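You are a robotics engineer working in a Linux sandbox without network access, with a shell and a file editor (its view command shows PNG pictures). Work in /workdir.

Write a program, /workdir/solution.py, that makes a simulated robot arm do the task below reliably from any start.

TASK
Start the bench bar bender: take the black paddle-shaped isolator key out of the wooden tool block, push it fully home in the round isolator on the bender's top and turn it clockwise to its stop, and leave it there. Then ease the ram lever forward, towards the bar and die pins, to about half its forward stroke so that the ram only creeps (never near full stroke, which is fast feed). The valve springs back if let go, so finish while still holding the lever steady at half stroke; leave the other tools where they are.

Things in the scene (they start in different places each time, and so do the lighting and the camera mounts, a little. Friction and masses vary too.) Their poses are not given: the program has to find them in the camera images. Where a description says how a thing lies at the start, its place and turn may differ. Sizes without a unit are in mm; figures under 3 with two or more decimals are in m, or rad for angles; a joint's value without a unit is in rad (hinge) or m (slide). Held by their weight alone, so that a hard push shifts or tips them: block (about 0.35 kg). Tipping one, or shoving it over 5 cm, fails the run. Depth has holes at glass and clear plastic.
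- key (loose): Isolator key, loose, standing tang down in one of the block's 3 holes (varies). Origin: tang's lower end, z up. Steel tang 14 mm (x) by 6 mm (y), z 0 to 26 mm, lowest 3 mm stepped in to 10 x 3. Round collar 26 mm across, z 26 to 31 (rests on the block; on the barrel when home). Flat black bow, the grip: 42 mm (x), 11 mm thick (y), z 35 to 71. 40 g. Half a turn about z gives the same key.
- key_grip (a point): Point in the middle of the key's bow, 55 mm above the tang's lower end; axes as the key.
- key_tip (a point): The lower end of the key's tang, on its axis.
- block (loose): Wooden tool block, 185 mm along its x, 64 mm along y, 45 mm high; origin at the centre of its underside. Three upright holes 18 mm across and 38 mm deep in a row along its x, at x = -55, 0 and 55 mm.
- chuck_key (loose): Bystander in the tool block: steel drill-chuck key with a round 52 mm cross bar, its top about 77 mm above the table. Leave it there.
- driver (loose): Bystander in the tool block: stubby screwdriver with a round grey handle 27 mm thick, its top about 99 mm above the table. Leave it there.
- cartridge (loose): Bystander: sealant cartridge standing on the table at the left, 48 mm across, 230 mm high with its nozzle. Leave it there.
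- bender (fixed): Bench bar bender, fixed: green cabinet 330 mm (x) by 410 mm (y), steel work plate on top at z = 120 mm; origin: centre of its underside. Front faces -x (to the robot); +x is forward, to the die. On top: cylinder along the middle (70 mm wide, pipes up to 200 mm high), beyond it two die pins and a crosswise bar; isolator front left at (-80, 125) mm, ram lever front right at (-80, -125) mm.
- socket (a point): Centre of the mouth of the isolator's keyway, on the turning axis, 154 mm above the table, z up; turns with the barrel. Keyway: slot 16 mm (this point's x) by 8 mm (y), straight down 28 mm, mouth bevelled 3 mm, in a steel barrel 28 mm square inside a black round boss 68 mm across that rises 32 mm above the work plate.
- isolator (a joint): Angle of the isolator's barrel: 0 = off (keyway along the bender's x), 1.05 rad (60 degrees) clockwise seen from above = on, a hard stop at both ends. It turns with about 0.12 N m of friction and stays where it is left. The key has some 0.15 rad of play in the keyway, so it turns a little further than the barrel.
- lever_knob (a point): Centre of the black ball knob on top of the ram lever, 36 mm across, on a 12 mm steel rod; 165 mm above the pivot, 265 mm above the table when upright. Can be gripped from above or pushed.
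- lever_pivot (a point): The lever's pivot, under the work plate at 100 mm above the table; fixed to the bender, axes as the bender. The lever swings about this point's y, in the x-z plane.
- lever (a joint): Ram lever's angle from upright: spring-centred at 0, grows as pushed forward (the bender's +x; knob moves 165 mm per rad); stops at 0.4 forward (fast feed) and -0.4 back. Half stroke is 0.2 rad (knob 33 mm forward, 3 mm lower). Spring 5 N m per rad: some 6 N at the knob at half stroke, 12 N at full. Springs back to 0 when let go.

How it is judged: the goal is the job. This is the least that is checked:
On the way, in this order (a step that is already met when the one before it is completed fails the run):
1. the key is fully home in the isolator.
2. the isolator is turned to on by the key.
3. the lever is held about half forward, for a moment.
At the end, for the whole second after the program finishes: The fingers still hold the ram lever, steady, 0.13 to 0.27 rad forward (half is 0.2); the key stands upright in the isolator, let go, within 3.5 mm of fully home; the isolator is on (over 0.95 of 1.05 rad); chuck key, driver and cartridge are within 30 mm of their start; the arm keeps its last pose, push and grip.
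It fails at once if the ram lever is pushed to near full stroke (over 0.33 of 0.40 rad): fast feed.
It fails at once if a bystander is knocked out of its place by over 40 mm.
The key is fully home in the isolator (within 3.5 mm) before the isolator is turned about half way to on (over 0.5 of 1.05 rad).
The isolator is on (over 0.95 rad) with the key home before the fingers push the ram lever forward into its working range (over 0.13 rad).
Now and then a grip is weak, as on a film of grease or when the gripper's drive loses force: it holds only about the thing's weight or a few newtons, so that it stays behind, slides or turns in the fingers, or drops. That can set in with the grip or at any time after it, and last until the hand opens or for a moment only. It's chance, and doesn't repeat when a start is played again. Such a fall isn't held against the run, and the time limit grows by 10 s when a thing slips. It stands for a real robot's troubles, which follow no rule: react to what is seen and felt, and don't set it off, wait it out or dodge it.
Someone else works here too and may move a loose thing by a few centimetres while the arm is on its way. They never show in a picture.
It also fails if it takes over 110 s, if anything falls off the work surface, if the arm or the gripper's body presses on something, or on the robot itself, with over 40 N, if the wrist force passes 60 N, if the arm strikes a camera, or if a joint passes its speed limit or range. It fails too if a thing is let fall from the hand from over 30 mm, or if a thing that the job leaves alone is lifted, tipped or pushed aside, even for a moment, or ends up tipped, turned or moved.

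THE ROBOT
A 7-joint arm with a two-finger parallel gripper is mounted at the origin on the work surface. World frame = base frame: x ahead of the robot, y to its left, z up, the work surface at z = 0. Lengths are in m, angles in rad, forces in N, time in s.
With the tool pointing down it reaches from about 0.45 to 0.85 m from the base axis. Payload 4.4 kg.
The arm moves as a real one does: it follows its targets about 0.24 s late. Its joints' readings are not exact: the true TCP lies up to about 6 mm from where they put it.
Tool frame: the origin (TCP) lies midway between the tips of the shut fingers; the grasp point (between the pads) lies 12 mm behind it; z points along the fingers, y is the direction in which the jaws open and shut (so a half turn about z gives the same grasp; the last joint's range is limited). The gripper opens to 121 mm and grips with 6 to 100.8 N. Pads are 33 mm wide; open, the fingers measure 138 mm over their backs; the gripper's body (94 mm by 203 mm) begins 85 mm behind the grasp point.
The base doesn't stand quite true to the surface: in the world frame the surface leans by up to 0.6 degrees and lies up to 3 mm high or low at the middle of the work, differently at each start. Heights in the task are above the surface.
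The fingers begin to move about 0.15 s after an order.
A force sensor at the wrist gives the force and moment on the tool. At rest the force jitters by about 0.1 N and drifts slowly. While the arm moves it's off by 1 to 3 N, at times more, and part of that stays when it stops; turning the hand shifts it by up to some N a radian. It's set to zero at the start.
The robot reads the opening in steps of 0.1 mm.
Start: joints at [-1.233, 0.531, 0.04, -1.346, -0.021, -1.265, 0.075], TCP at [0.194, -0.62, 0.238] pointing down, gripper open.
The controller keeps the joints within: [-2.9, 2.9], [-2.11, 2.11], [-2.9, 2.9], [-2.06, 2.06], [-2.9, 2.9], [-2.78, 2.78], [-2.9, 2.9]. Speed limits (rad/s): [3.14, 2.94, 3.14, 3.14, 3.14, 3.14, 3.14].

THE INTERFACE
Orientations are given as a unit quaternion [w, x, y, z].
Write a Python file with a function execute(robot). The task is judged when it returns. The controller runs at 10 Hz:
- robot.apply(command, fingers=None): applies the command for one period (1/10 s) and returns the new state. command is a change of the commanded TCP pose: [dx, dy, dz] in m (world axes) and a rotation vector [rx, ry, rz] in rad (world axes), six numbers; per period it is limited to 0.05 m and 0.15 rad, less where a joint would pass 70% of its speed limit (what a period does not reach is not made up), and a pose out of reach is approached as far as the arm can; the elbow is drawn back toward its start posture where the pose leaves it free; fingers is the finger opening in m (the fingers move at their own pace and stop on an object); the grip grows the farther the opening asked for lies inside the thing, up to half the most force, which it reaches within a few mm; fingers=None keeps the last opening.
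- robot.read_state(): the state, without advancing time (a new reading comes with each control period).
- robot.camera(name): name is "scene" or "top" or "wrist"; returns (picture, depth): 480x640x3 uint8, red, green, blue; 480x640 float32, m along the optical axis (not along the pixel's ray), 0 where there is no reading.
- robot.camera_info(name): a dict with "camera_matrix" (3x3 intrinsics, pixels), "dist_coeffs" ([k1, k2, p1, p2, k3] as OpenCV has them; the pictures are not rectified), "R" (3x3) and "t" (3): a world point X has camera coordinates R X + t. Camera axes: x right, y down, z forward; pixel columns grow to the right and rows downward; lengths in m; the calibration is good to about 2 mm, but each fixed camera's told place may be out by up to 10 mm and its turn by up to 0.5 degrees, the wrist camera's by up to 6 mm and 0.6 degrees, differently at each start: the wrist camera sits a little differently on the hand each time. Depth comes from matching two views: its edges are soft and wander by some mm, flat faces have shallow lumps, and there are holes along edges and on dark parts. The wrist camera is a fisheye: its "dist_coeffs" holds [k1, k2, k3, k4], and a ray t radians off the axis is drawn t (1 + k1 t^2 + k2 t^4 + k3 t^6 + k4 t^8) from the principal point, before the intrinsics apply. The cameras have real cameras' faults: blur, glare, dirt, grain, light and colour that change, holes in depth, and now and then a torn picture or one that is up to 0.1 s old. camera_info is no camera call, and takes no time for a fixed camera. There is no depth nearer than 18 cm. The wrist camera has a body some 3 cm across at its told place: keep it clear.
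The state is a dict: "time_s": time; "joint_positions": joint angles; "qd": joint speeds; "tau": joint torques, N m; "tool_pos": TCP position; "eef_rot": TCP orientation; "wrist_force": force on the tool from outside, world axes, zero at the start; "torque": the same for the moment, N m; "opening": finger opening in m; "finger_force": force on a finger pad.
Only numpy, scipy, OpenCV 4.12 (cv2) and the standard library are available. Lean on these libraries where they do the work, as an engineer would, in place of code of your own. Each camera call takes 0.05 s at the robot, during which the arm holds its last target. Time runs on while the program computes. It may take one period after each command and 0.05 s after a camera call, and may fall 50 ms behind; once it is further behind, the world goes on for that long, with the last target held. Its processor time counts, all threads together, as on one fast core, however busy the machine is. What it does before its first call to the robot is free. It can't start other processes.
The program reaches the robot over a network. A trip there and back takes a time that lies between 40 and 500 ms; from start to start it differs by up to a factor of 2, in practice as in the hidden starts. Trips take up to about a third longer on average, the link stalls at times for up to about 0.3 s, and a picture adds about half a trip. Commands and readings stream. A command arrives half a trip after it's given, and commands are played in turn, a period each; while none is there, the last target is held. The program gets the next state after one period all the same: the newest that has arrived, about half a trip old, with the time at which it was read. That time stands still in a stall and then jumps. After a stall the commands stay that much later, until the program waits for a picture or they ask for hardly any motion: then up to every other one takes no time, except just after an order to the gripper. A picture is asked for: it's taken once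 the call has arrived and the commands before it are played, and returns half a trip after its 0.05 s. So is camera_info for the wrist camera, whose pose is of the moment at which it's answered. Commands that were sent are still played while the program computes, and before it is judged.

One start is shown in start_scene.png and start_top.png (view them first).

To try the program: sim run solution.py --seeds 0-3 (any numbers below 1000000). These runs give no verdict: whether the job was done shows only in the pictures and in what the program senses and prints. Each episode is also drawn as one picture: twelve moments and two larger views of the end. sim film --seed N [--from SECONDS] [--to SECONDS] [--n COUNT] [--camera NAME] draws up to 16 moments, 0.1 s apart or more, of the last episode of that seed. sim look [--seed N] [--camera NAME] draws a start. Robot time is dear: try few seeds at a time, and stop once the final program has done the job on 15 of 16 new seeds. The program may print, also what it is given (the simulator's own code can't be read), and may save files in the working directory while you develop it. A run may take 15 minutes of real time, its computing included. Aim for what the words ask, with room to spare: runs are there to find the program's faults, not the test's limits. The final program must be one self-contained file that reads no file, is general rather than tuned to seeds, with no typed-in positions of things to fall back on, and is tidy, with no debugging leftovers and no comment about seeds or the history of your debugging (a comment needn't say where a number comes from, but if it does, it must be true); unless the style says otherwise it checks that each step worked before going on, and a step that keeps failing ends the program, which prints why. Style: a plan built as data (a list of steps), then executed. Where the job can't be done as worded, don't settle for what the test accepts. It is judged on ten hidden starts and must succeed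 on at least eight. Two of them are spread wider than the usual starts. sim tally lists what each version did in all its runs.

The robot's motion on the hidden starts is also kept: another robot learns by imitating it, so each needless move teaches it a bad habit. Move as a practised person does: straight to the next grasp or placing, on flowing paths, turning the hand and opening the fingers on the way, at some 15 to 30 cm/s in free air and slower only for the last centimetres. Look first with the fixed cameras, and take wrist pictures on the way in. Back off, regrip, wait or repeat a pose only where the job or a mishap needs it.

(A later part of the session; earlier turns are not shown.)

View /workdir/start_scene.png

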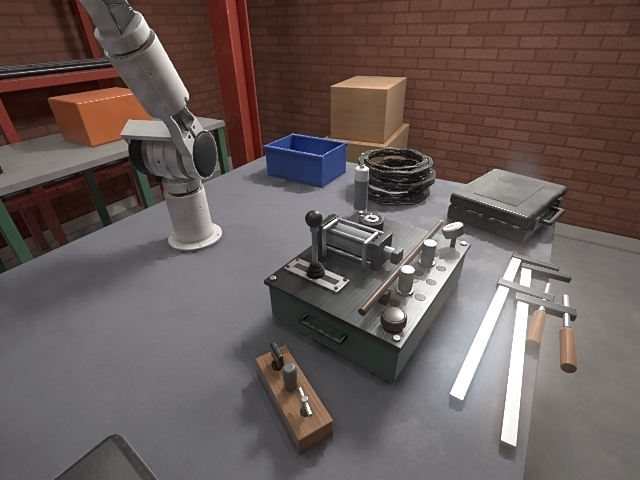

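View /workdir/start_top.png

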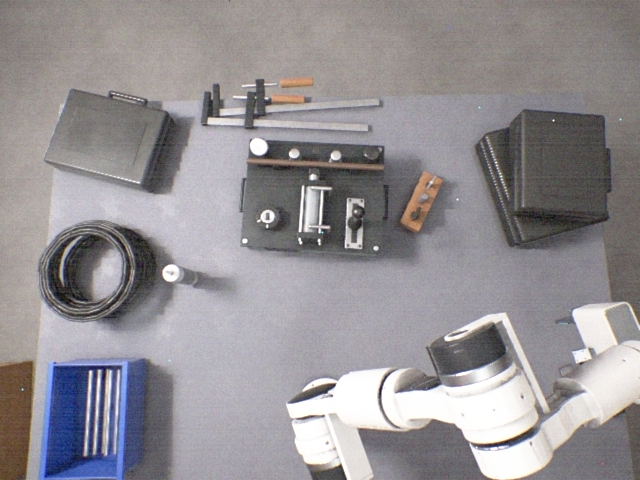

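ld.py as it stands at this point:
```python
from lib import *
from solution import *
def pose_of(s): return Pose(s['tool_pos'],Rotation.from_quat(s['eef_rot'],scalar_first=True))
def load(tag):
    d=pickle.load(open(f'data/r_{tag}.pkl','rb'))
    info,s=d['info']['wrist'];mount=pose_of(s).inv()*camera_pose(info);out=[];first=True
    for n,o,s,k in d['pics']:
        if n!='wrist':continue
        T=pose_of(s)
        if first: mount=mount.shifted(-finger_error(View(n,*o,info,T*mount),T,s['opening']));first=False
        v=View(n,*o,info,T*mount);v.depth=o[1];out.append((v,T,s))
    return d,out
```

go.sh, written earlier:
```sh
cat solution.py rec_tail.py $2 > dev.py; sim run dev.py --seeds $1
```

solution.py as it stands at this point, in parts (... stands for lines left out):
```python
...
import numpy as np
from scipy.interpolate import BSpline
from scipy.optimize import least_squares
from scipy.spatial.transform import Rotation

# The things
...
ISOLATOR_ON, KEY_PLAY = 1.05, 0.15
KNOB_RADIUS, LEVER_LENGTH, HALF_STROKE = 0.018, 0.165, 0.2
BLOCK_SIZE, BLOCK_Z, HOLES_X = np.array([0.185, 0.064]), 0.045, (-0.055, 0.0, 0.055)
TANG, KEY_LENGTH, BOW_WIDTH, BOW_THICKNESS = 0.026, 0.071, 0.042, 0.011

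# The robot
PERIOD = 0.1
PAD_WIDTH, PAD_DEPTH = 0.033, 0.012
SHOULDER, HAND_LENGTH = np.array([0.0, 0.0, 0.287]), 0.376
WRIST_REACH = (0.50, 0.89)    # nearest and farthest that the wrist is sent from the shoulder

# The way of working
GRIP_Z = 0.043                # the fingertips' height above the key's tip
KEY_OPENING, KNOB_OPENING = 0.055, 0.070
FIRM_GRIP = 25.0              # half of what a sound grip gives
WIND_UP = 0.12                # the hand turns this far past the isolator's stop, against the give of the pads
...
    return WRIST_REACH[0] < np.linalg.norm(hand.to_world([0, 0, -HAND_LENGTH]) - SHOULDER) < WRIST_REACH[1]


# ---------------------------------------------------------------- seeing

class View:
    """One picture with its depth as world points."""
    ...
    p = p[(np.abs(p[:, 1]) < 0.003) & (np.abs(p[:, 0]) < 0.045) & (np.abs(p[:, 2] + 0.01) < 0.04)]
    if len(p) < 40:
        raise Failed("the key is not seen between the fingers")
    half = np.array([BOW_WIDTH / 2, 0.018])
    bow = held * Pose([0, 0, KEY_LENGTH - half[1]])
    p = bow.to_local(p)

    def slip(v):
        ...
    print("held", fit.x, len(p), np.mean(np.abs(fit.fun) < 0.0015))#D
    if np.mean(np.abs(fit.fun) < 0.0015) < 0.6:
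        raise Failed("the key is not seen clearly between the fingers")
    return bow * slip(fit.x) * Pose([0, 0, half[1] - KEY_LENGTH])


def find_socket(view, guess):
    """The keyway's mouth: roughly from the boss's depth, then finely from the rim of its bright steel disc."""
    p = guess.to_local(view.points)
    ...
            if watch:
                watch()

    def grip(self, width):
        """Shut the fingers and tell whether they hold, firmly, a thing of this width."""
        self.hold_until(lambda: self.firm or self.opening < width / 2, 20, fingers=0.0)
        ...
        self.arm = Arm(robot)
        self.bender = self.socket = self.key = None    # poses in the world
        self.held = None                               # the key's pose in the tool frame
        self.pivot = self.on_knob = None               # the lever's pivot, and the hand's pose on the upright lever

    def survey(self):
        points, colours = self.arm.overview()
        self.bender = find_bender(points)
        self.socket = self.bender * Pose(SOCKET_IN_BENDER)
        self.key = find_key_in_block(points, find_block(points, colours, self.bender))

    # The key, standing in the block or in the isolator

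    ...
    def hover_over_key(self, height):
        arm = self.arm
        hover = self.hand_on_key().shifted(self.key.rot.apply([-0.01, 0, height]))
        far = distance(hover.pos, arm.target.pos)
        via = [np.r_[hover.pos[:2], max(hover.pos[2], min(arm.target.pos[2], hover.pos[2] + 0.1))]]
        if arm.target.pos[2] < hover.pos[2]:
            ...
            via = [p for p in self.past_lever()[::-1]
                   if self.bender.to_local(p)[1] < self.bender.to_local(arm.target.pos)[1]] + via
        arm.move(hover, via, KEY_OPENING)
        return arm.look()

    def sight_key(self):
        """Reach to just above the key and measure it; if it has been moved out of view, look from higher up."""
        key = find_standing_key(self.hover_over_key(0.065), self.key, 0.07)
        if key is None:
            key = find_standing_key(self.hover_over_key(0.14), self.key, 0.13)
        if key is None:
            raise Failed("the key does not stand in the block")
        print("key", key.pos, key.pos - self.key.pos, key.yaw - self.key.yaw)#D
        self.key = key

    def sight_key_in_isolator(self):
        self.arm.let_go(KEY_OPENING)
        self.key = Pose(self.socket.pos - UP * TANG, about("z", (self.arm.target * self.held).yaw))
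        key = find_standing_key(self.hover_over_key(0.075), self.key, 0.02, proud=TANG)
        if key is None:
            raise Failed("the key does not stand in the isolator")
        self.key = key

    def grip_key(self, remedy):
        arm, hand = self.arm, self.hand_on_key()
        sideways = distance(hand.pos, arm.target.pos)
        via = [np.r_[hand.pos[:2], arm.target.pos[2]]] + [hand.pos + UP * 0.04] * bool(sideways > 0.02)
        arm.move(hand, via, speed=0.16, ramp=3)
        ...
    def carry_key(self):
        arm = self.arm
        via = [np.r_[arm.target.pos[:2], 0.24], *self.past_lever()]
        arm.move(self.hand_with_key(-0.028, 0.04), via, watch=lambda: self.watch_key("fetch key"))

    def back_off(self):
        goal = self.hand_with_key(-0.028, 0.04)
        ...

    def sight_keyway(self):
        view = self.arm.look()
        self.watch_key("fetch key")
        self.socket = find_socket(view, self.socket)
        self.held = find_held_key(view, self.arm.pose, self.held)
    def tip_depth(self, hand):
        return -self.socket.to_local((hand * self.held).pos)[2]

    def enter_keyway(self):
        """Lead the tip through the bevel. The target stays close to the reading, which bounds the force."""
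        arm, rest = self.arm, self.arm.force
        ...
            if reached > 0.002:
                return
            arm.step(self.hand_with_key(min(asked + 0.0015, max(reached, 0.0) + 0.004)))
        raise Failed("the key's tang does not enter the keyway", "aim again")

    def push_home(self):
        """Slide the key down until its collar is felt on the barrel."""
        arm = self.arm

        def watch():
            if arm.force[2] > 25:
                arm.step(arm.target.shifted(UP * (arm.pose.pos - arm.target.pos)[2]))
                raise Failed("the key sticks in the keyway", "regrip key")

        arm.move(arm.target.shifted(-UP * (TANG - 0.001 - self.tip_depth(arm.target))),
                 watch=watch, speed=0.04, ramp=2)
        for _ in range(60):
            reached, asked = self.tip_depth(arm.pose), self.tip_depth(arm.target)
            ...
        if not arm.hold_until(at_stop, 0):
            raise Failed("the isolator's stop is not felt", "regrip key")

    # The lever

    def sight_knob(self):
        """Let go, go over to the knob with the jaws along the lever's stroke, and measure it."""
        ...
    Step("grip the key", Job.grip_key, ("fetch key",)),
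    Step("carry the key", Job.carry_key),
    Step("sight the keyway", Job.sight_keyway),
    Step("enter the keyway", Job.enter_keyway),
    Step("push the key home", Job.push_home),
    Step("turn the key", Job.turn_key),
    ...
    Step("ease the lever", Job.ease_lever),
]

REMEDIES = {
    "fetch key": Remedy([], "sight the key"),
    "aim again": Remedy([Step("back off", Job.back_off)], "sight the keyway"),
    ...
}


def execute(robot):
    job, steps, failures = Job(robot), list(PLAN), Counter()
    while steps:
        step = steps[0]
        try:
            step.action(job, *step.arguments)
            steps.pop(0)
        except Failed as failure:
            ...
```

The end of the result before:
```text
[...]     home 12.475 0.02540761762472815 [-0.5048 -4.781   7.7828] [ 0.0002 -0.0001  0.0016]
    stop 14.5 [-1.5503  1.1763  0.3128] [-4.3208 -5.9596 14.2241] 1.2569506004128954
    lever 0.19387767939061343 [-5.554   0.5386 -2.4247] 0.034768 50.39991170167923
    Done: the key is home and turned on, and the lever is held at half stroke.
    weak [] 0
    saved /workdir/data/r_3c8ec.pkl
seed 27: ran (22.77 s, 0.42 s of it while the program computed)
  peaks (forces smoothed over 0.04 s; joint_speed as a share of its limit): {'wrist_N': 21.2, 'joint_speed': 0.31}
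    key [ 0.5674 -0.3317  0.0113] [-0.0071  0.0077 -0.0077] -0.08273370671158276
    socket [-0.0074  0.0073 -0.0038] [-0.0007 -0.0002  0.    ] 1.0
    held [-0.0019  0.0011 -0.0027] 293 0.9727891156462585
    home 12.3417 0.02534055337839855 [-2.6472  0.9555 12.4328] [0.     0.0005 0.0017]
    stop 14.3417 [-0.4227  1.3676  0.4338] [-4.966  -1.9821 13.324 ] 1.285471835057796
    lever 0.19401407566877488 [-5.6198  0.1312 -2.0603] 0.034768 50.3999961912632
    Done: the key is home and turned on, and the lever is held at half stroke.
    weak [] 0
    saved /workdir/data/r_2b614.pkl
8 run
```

```bash
cd /workdir; cp solution.py v2.py; python3 - <<'E'
s=open('solution.py').read()
def rep(a,b):
    global s
    assert s.count(a)==1,(s.count(a),a)
    s=s.replace(a,b)
rep("from scipy.spatial.transform","from scipy.spatial import cKDTree\nfrom scipy.spatial.transform")
rep("TANG, KEY_LENGTH, BOW_WIDTH, BOW_THICKNESS = 0.026, 0.071, 0.042, 0.011",
"TANG, KEY_LENGTH, BOW_WIDTH, BOW_THICKNESS, BOW_HEIGHT = 0.026, 0.071, 0.042, 0.011, 0.036\nBOW_CENTRE = np.array([0.0, 0.0, KEY_LENGTH - BOW_HEIGHT / 2])")
rep("""WRIST_REACH = (0.50, 0.89)    # nearest and farthest that the wrist is sent from the shoulder
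""","""WRIST_REACH = (0.50, 0.89)    # nearest and farthest that the wrist is sent from the shoulder
FINGERS_BOX = ([0, 0, -0.05], [0.019, 0.046, 0.05])    # boxes in the tool frame: centre, half size
BODY_BOX = ([0, 0, -0.22], [0.055, 0.110, 0.13])
CAMERA_BOX = ([0.076, -0.008, -0.211], [0.03, 0.03, 0.03])
""")
rep("KEY_OPENING, KNOB_OPENING = 0.055, 0.070","KEY_OPENING, EDGE_OPENING, KNOB_OPENING = 0.055, 0.062, 0.070\nSAFE_Z = 0.37                 # at this height the hand and the key clear everything on the bench")
rep("""# ---------------------------------------------------------------- seeing
""",'''def bearing(pos):
    return np.arctan2(pos[1], pos[0])


def is_free(hand, points, boxes=(BODY_BOX, CAMERA_BOX)):
    """Whether the arm can take this pose, with its last joint in range and these parts clear of the points."""
    if not in_reach(hand) or np.cos(hand.yaw - bearing(hand.pos)) < np.cos(1.9):
        return False
    local = hand.to_local(points)
    return all(np.all(np.abs(local - centre) < half, axis=1).sum() < 5 for centre, half in boxes)


def outside_key(points):
    """Signed distance from the key (bow, collar, tang) of points in its own frame."""
    return np.min([outside_box(points - BOW_CENTRE, np.array([BOW_WIDTH, BOW_THICKNESS, BOW_HEIGHT]) / 2),
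                   outside_box(np.c_[distance(points), points[:, 2] - TANG - 0.0025], [0.013, 0.0025]),
                   outside_box(points - UP * 0.018, [0.007, 0.003, 0.018])], axis=0)


def edge_grasp(key, floor, slant, camera_side=1):
    """The hand across the bow's edges of a lying key, `slant` off the key's axis, the pads clear of the floor."""
    hand = key * Pose(BOW_CENTRE, about("x", -slant) * about("z", -camera_side * np.pi / 2) * DOWN) * Pose(UP * 0.008)
    lowest = hand.pos[2] - abs(hand.rot.apply([PAD_WIDTH / 2, 0, 0])[2])
    return hand.shifted(UP * max(0.0, floor + 0.002 - lowest))


def standing_up_grasps(key, floor):
    """The edge grasps from which the hand can lean over far enough to stand the key up."""
    return [edge_grasp(key, floor, slant) for slant in (0.85, 0.95, 1.05, 0.75)]


# ---------------------------------------------------------------- seeing
''')
rep("""    half = np.array([BOW_WIDTH / 2, 0.018])
    bow = held * Pose([0, 0, KEY_LENGTH - half[1]])
""","""    half, bow = np.array([BOW_WIDTH, BOW_HEIGHT]) / 2, held * Pose(BOW_CENTRE)
""")
rep("Pose([0, 0, half[1] - KEY_LENGTH])","Pose(-BOW_CENTRE)")
rep('''def find_socket(view, guess):''','''def find_new_thing(points, before):
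    """Middle of the largest key-sized patch of points that was not there before; or None."""
    new = points[(points[:, 2] > 0.005) & (points[:, 2] < 0.24)]
    new = new[cKDTree(before).query(new, distance_upper_bound=0.01)[0] > 0.006]
    found = [p for p, _ in patches(new, 0.004, 3) if len(p) > 30 and np.ptp(p, axis=0).max() < 0.1]
    return np.median(max(found, key=len), 0) if found else None


def fit_key(points, guess, stiffness=0.0):
    """The key's pose that best fits the points and the share that lie on it; `stiffness` ties it to the guess."""
    local = guess.to_local(points[::len(points) // 300 + 1]) - BOW_CENTRE

    def misfit(v):
        on_key = (local - v[:3]) @ cv2.Rodrigues(v[3:] / 0.03)[0] + BOW_CENTRE
        return np.r_[outside_key(on_key), stiffness * v]

    fit = least_squares(misfit, np.zeros(6), loss="soft_l1", f_scale=0.0007, x_scale=0.01, max_nfev=25)
    shift = Pose(BOW_CENTRE + fit.x[:3], Rotation.from_rotvec(fit.x[3:] / 0.03)) * Pose(-BOW_CENTRE)
    return guess * shift, np.mean(np.abs(fit.fun[:-6]) < 0.0015)


def find_lying_key(view, spot):
    """Pose of the key that lies near `spot`, its y up, and the height of what it lies on."""
    p = view.points
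    p = p[(distance(p, spot) < 0.075) & (np.abs(p[:, 2] - spot[2] + 0.01) < 0.035)]
    if len(p) < 500:
        raise Failed("the place where the key fell is not seen", "pick up key")
    floor = np.percentile(p[:, 2], 35)
    found = [q for q, _ in patches(p[p[:, 2] > floor + 0.006], 0.002, 2) if len(q) > 150]
    if not found:
        raise Failed("nothing lies where the key was thought to be", "pick up key")
    p = min(found, key=lambda q: distance(np.median(q, 0), spot))
    guesses = [Pose(np.median(p, 0), about("z", heading) * about("x", np.pi / 2 + dip)) * Pose([0, -0.006, -0.045])
               for heading in np.arange(8) * np.pi / 4 for dip in (0.18, -0.4)]
    key, share = max((fit_key(p, guess) for guess in guesses), key=lambda fit: fit[1])
    if key.rot.apply([0, 1, 0])[2] < 0:
        key = key * Pose(rot=about("z", np.pi))
    print("lying", key.pos, key.rot.as_matrix().T.ravel(), floor, share, len(p))#D
    if share < 0.6 or abs(key.rot.apply([1, 0, 0])[2]) > 0.4:
        raise Failed("the fallen key is not seen lying flat", "pick up key")
    return key, floor


def find_socket(view, guess):''')
rep('''    def grip(self, width):''','''    def travel(self, goal, fingers=None, watch=None, last=()):
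        """Move up, over everything and down again, by way of the corners `last`."""
        ends = (self.target.pos, (*last, goal.pos)[0])
        rise, fall = ([np.r_[p[:2], z] for z in ((p[2] + 2 * SAFE_Z) / 3, SAFE_Z)] for p in ends)
        self.move(goal, [*rise, *fall[::-1], *last], fingers, watch)

    def feel_towards(self, goal):
        """Creep straight to `goal`, and stop early on touching something."""
        self.hold_until(lambda: self.lag < 0.002)
        start, rest = self.target, self.force
        length = np.linalg.norm(goal.pos - start.pos)
        way, asked = (goal.pos - start.pos) / length, 0.0
        for _ in range(80):
            reached = (self.pose.pos - start.pos) @ way
            if reached > length - 0.001:
                return
            if (rest - self.force) @ way > 5:
                self.step(start.shifted(way * (reached - 0.001)))
                return
            asked = min(length, asked + 0.001, max(reached, 0.0) + 0.003)
            self.step(start.shifted(way * asked))

    def grip(self, width):''')
rep('''        self.pivot = self.on_knob = None               # the lever's pivot, and the hand's pose on the upright lever
''','''        self.pivot = self.on_knob = None               # the lever's pivot, and the hand's pose on the upright lever
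        self.parking = self.arm.target                 # where the arm leaves the top camera's view free
        self.bench = self.obstacles = None             # the bench's points at the start, and after a fall
        self.table_z = self.floor = self.spot = None   # heights of the table and under a fallen key; where it lies
''')
rep('''        points, colours = self.arm.overview()
        self.bender = find_bender(points)
        self.socket = self.bender * Pose(SOCKET_IN_BENDER)
        self.key = find_key_in_block(points, find_block(points, colours, self.bender))
''','''        self.bench, colours = self.arm.overview()
        self.bender = find_bender(self.bench)
        self.socket = self.bender * Pose(SOCKET_IN_BENDER)
        self.key = find_key_in_block(self.bench, find_block(self.bench, colours, self.bender))
''')
a=s.index("        far = distance(hover.pos, arm.target.pos)");b=s.index("        return arm.look()\n\n    def sight_key")
s=s[:a]+'''        ends = np.array([arm.target.pos, hover.pos])
        if distance(*ends) > 0.1 and self.bender.to_local(ends)[:, 1].max() > KNOB_IN_BENDER[1] - 0.1:
            arm.travel(hover, KEY_OPENING)
        elif ends[0, 2] < ends[1, 2]:
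            arm.move(hover, [np.r_[ends[0, :2], ends[1, 2]]], KEY_OPENING)
        else:
            arm.move(hover, [np.r_[ends[1, :2], min(ends[0, 2], ends[1, 2] + 0.1)]], KEY_OPENING)
'''+s[b:]
rep('''            raise Failed("the key does not stand in the block")''','''            raise Failed("the key does not stand in the block", "survey" if self.held is None else "pick up key")''')
rep('''        self.key = key

    def sight_key_in_isolator(self):
        self.arm.let_go(KEY_OPENING)
        self.key = Pose(self.socket.pos - UP * TANG, about("z", (self.arm.target * self.held).yaw))
''','''        self.key, self.table_z = key, key.pos[2] + TANG - BLOCK_Z

    def withdraw(self):
        """Let go of the key in the isolator, and note how it is turned."""
        arm = self.arm
        halfway = self.socket.yaw - ISOLATOR_ON / 2
        yaw = halfway + fold((arm.target * self.held).yaw - halfway)
        self.key = Pose(self.socket.pos - UP * TANG, about("z", yaw))
        arm.let_go(EDGE_OPENING)
        if arm.target.rot.apply(-UP)[2] < 0.9:
            arm.move(arm.target.shifted(UP * 0.08))

    def sight_key_in_isolator(self):
''')
rep('''"the key does not stand in the isolator")''','''"the key does not stand in the isolator", "pick up key")''')
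rep('''        arm.move(self.hand_with_key(-0.028, 0.04), via, watch=lambda: self.watch_key("fetch key"))
''','''
        def watch():
            self.watch_key("fetch key" if np.linalg.norm((arm.pose * self.held).pos - self.key.pos) < 0.07
                           else "pick up key")

        arm.move(self.hand_with_key(-0.028, 0.04), via, watch=watch)
''')
rep('''        self.watch_key("fetch key")
        self.socket''','''        self.watch_key("pick up key")
        self.socket''')
rep("def enter_keyway(self):","def enter_keyway(self, remedy):")
rep('''enter the keyway", "aim again")''','''enter the keyway", remedy)''')
rep('''Job.enter_keyway),''','''Job.enter_keyway, ("aim again",)),''')
rep('''    # The lever
''','''    # The key, fallen. It is gripped across the bow's edges by a leaning hand, stood in the keyway, and let go.

    def search_for_key(self):
        arm = self.arm
        if np.linalg.norm(arm.target.pos - self.parking.pos) > 0.02:
            arm.travel(self.parking, EDGE_OPENING)
        arm.hold(3)
        points, colours = arm.overview()
        block = find_block(points, colours, self.bender)
        spot = find_new_thing(points[outside_box(block.to_local(points)[:, :2], BLOCK_SIZE / 2) > 0.006], self.bench)
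        if spot is None:
            self.key = find_key_in_block(points, block)
            raise Failed("no key lies on the bench", "fetch key")
        if distance(spot, self.socket.pos) < 0.025 and spot[2] > SOCKET_IN_BENDER[2] + TANG:
            self.key = self.socket.shifted(-UP * TANG)
            raise Failed("the key has fallen into the keyway", "find key in isolator")
        self.obstacles = points[(points[:, 2] > 0.012) & (distance(points, spot) > 0.045)][::2] + UP * self.table_z
        self.spot = spot + UP * self.table_z
        print("spot", self.spot)#D

    def sight_fallen_key(self):
        arm, upright = self.arm, about("z", bearing(self.spot))
        hovers = [Pose(self.spot, upright) * Pose([-0.03, 0, height], about("y", lean) * DOWN)
                  for height in (0.08, 0.12, 0.16, 0.2) for lean in (0.0, 0.2)]
        hover = self.first_free(hovers, "the hand cannot get above the fallen key")
        if distance(hover.pos, arm.target.pos) > 0.1:
            arm.travel(hover, 2 * KEY_OPENING)
        else:
            arm.move(hover, fingers=2 * KEY_OPENING)
        view = arm.look()
        self.key, self.floor = find_lying_key(view, self.spot)
        near = view.points[(distance(view.points, self.spot) < 0.08) & (view.points[:, 2] > self.floor + 0.006)]
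        near = near[(outside_key(self.key.to_local(near)) > 0.007) & (near[:, 2] < hover.pos[2] - 0.015)]
        self.obstacles = np.r_[self.obstacles[distance(self.obstacles, self.spot) > 0.07], near[::3]]

    def free_hands(self, hands):
        return (hand for hand in hands if is_free(hand, self.obstacles, (BODY_BOX, CAMERA_BOX, FINGERS_BOX)))

    def first_free(self, hands, complaint):
        hand = next(self.free_hands(hands), None)
        if hand is None:
            raise Failed(complaint)
        return hand

    def grip_edges(self, hand):
        arm = self.arm
        arm.move(hand * Pose(-UP * 0.06), fingers=EDGE_OPENING)
        arm.move(hand * Pose(-UP * 0.008), speed=0.12, ramp=3)
        arm.feel_towards(hand)
        if not arm.grip(BOW_WIDTH):
            arm.let_go(EDGE_OPENING)
            raise Failed("the fingers have no firm hold of the fallen key", "pick up key")
        self.held = arm.pose.inv() * self.key

    def handy_places(self, held):
        """Poses for the lying key on bare table from which it can be stood up, the nearest first."""
        spots = [about("z", b).apply([r, 0, 0]) for r in (0.54, 0.60, 0.66) for b in np.arange(-1.2, 1.0, 0.15)]
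        lying, tree = Pose(self.key.to_world(BOW_CENTRE)), cKDTree(self.obstacles[:, :2])
        heading = bearing(self.key.rot.apply(UP))
        for spot in sorted(spots, key=lambda p: distance(p, self.key.pos)):
            if len(tree.query_ball_point(spot[:2], 0.08)) > 3:
                continue
            spot[2] = lying.pos[2] - self.floor + self.table_z
            for turn in (0.0, 0.8, -0.8, 1.65, -1.65):
                place = self.key.swung(lying, "z", bearing(spot) + turn - heading).shifted(spot - lying.pos)
                hand = place * held.inv()
                if (abs(hand.yaw - (self.key * held.inv()).yaw) < 3.0 and any(self.free_hands([hand]))
                        and any(self.free_hands(standing_up_grasps(place, self.table_z)))):
                    yield place

    def lay_key_handily(self):
        """If the hand has no room to lean where the key lies, lay it where it has."""
        arm = self.arm
        if any(self.free_hands(standing_up_grasps(self.key, self.floor))):
            return
        square = np.arccos(self.key.rot.apply(UP)[2])
        hand = self.first_free([edge_grasp(self.key, self.floor, square + lean, side)
                                for lean in (0.0, -0.25, 0.25, -0.5, 0.5) for side in (1, -1)],
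                               "the hand has no room to grip the fallen key")
        place = next(self.handy_places(hand.inv() * self.key), None)
        if place is None:
            raise Failed("there is no room to lay the key down")
        self.grip_edges(hand)
        hand = place * self.held.inv()
        arm.travel(hand.shifted(UP * 0.007), watch=lambda: self.watch_key("pick up key"))
        arm.feel_towards(hand.shifted(-UP * 0.01))
        arm.let_go(EDGE_OPENING)
        self.spot = place.to_world(BOW_CENTRE)
        self.sight_fallen_key()

    def grip_fallen_key(self):
        self.grip_edges(self.first_free(standing_up_grasps(self.key, self.floor), "the hand has no room to lean"))

    def stand_key_up(self):
        """Look at the keyway with the hand upright, then lean the hand over so that the tang points into it."""
        arm = self.arm
        hover = self.socket * Pose([-0.04, 0, 0.085], DOWN)
        if distance(hover.pos, arm.target.pos) > 0.1 or arm.target.pos[2] < self.socket.pos[2]:
            arm.travel(hover, watch=lambda: self.watch_key("pick up key"))
        else:
            arm.move(hover, [arm.target.pos + UP * 0.06])
        view = arm.look()
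        self.watch_key("pick up key")
        self.socket = find_socket(view, self.socket)
        p = arm.pose.to_local(view.points)
        p = p[(np.abs(p[:, 1]) < BOW_WIDTH / 2 - 0.003) & (outside_key(self.held.to_local(p)) < 0.008)]
        if len(p) > 50:
            old = self.held#D
            self.held = fit_key(p, self.held, stiffness=0.7)[0]
            print("edge held", len(p), (old.inv() * self.held).pos, (old.inv() * self.held).rot.as_rotvec())#D
        if self.bender.to_local(self.hand_with_key(0.0).to_world(-UP))[1] > SOCKET_IN_BENDER[1]:
            self.held = self.held * Pose(rot=about("z", np.pi))
        arm.move(self.hand_with_key(-0.04), watch=lambda: self.watch_key("pick up key"))

    def lower_key(self):
        self.arm.feel_towards(self.hand_with_key(TANG / 2))

    # The lever
''')
a=s.index("REMEDIES = {");b=s.index("def execute")
s=s[:a]+'''WITHDRAW = [Step("let go of the key", Job.withdraw)]
REGRIP = [Step("sight the key in the isolator", Job.sight_key_in_isolator),
          Step("grip the key in the isolator", Job.grip_key, ("regrip key",))]
PICK_UP = [Step("search for the key", Job.search_for_key),
           Step("sight the fallen key", Job.sight_fallen_key),
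           Step("lay the key handily", Job.lay_key_handily),
           Step("grip the fallen key", Job.grip_fallen_key)]
STAND_UP = [Step("stand the key up", Job.stand_key_up),
            Step("enter the keyway leaning", Job.enter_keyway, ("stand key up",)),
            Step("lower the key", Job.lower_key)]

REMEDIES = {
    "survey": Remedy([Step("park", Job.park)], "survey the bench"),
    "fetch key": Remedy([], "sight the key"),
    "aim again": Remedy([Step("back off", Job.back_off)], "sight the keyway"),
    "regrip key": Remedy(WITHDRAW + REGRIP, "push the key home"),
    "find key in isolator": Remedy(REGRIP, "push the key home"),
    "pick up key": Remedy(PICK_UP + STAND_UP + WITHDRAW + REGRIP, "push the key home"),
    "stand key up": Remedy(STAND_UP + WITHDRAW + REGRIP, "push the key home"),
    "regrip knob": Remedy([Step("return the lever", Job.return_lever)], "grip the knob"),
}


'''+s[b:]
rep('''        if np.linalg.norm(arm.target.pos - self.parking.pos) > 0.02:
            arm.travel(self.parking, EDGE_OPENING)
        arm.hold(3)
''','''        self.park()
''')
rep('''    def survey(self):''','''    def park(self):
        if np.linalg.norm(self.arm.target.pos - self.parking.pos) > 0.02:
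            self.arm.travel(self.parking, EDGE_OPENING)
            self.arm.hold(3)

    def survey(self):''')
rep("            step.action(job","            print('>', round(job.arm.state['time_s'], 1), step.name)#D\n            step.action(job")
open('solution.py','w').write(s)
E
cat > hook_drop.py <<'E'
# test only: open the fingers once during the carry, at a given y
def _hook(s,c,f):
    st=s.log[-1][2] if s.log else None
    if not hasattr(s,'n'): s.n=0
    if s.n==0 and st and st['finger_force']>20 and st['tool_pos'][2]>0.15 and st['tool_pos'][1]>DROP_Y: s.n=1
    if 0<s.n<3: s.n+=1; return c,0.02
    if s.n==3: s.n+=1; return c,0.0
    return c,f
E
(cat hook_drop.py; echo "DROP_Y=-0.36") > h1.py; sh go.sh 30-31 h1.py | grep -v -E "^    (look|knob)|printed"
```

```text
seed 30: ran (18.32 s, 0.99 s of it while the program computed)
  peaks (forces smoothed over 0.04 s; joint_speed as a share of its limit): {'wrist_N': 5.86, 'joint_speed': 0.2}
    > 0.0 survey the bench
    > 0.0 sight the key
    key [ 0.4394 -0.3206  0.0123] [ 0.0068  0.0103 -0.0067] 0.026125958580402953
    > 3.5 grip the key
    > 5.5 carry the key
    7.5 s, carry the key: the key has slipped out of the fingers
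    > 7.5 search for the key
    spot [ 0.3525 -0.1284  0.0084]
    > 11.4 sight the fallen key
    lying [ 0.3502 -0.1557  0.0107] [-0.9346  0.3557 -0.0071  0.0551  0.1643  0.9849  0.3515  0.92   -0.1731] -0.0073923305660691385 0.9032258064516129 992
    > 16.1 lay the key handily
    16.1 s, lay the key handily: the hand has no room to grip the fallen key
    > 16.1 lay the key handily
    16.1 s, lay the key handily: the hand has no room to grip the fallen key
    > 16.1 lay the key handily
    16.1 s, lay the key handily: the hand has no room to grip the fallen key
    > 16.1 lay the key handily
    16.1 s, lay the key handily: the hand has no room to grip the fallen key
    Giving up: 'lay the key handily' has failed 4 times.
    weak [(7.2, 0.0, 17.7), (7.3, 0.0, 19.5), (7.4, 0.0, 12.2)] 4
    saved /workdir/data/r_9d959.pkl
seed 31: ran (61.24 s, 0.9 s of it while the program computed)
  peaks (forces smoothed over 0.04 s; joint_speed as a share of its limit): {'wrist_N': 5.59, 'joint_speed': 0.51}
    > 0.0 survey the bench
    > 0.0 sight the key
    key [ 0.5381 -0.2901  0.0119] [-0.005   0.0002 -0.0071] 0.12666015860518787
    > 4.0 grip the key
    > 6.1 carry the key
    8.2 s, carry the key: the key has slipped out of the fingers
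    > 8.2 search for the key
    spot [0.3381 0.7627 0.0735]
    > 12.5 sight the fallen key
    20.7 s, sight the fallen key: nothing lies where the key was thought to be
    > 20.7 search for the key
    spot [0.4543 0.0301 0.0081]
    > 27.5 sight the fallen key
    33.6 s, sight the fallen key: the place where the key fell is not seen
    > 33.6 search for the key
    spot [0.3417 0.7642 0.0796]
    > 38.2 sight the fallen key
    46.4 s, sight the fallen key: nothing lies where the key was thought to be
    > 46.4 search for the key
    spot [0.4514 0.0288 0.0083]
    > 53.1 sight the fallen key
    59.2 s, sight the fallen key: nothing lies where the key was thought to be
    Giving up: 'sight the fallen key' has failed 4 times.
    weak [(7.9, 0.0, 15.3), (8.1, 0.0, 19.7), (8.2, 0.0, 11.0)] 4
    saved /workdir/data/r_94b18.pkl
seed 30 drawn, picture: /workdir/pics/film_25_30.png
seed 31 drawn, picture: /workdir/pics/film_25_31.png
2 run
```

View /workdir/pics/film_25_31.png

```bash
cd /workdir; cat > v.py <<'E'
from ld import *
rows=[]
for tag in('9d959','94b18'):
    d,W=load(tag);info=d['info']['top'][0]
    tops=[o for n,o,s,k in d['pics'] if n=='top']
    P=[above_table(View('top',*o,info,camera_pose(info)))[0] for o in tops]
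    im=tops[1][0][...,::-1].copy()
    new=P[1][(P[1][:,2]>.005)&(P[1][:,2]<.24)];new=new[cKDTree(P[0]).query(new,distance_upper_bound=.01)[0]>.006]
    uv=cv2.projectPoints(new,cv2.Rodrigues(info['R'])[0],info['t'],info['camera_matrix'],info['dist_coeffs'])[0][:,0].astype(int)
    im2=im.copy();im2[uv[:,1].clip(0,479),uv[:,0].clip(0,639)]=(0,0,255)
    print([(len(p),np.median(p,0),np.ptp(p,axis=0)) for p,_ in patches(new,.004,3) if len(p)>15])
    rows.append(np.hstack([im,im2,W[2 if tag=='94b18' else 1][0].picture[...,::-1]]))
cv2.imwrite('a.png',np.vstack(rows))
E
python3 v.py
```

View /workdir/a.png

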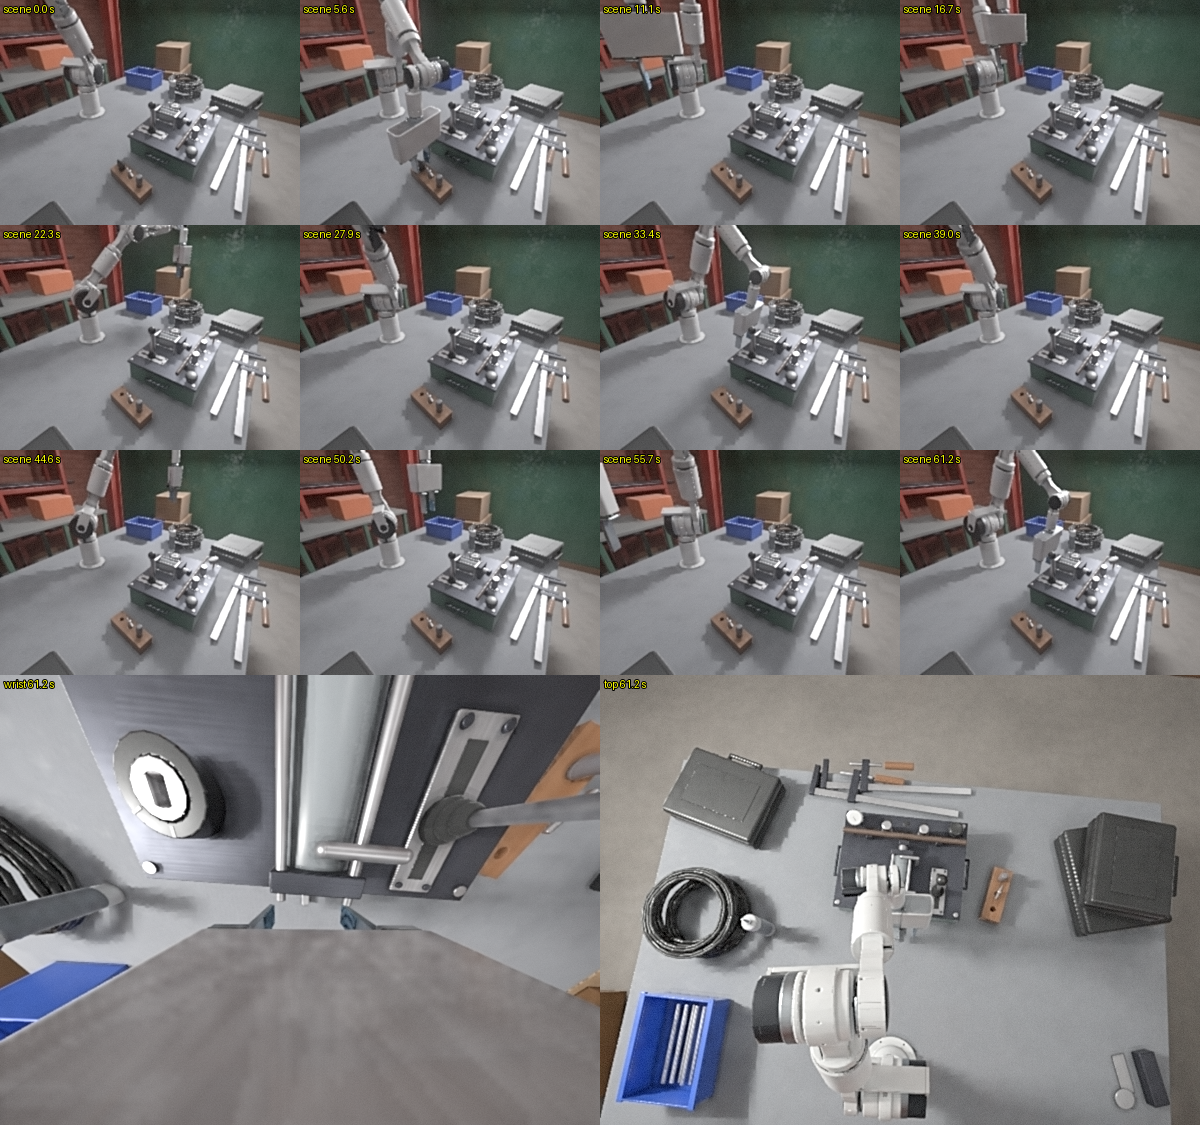

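```text
[(209, array([0.3963, 0.7974, 0.0371]), array([0.0496, 0.0369, 0.1377])), (36, array([0.2905, 0.6006, 0.0214]), array([0.0237, 0.0273, 0.1016])), (317, array([0.3733, 0.5473, 0.0286]), array([0.106 , 0.0513, 0.1294])), (17, array([0.4193, 0.2706, 0.0842]), array([0.0267, 0.0168, 0.0798])), (57, array([0.9043, 0.2805, 0.0157]), array([0.0249, 0.0423, 0.0222])), (21, array([0.8753, 0.0358, 0.0186]), array([0.0141, 0.0199, 0.0119])), (148, array([ 0.3525, -0.1284,  0.0151]), array([0.0377, 0.0563, 0.0182])), (43, array([ 0.5611, -0.1562,  0.0461]), array([0.0608, 0.0357, 0.0894])), (87, array([ 0.4319, -0.3369,  0.0383]), array([0.037 , 0.0253, 0.0392])), (46, array([ 0.5265, -0.6495,  0.1073]), array([0.0213, 0.0229, 0.0176])), (59, array([ 0.5217, -0.7842,  0.1058]), array([0.0213, 0.0577, 0.1628]))]
[(31, array([0.3381, 0.7627, 0.0806]), array([0.0198, 0.0219, 0.0758])), (17, array([0.1595, 0.6391, 0.0981]), array([0.0086, 0.021 , 0.0491])), (21, array([0.7279, 0.2412, 0.0772]), array([0.0404, 0.0296, 0.0998])), (176, array([0.4572, 0.0303, 0.0166]), array([0.0784, 0.0402, 0.1236])), (17, array([ 0.5264, -0.1767,  0.0769]), array([0.0257, 0.0147, 0.0751])), (27, array([ 0.7858, -0.1864,  0.0585]), array([0.0468, 0.0242, 0.1014])), (82, array([ 0.5522, -0.2968,  0.0407]), array([0.0512, 0.022 , 0.0595])), (18, array([ 0.6425, -0.3006,  0.0693]), array([0.0099, 0.0134, 0.0476]))]
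```

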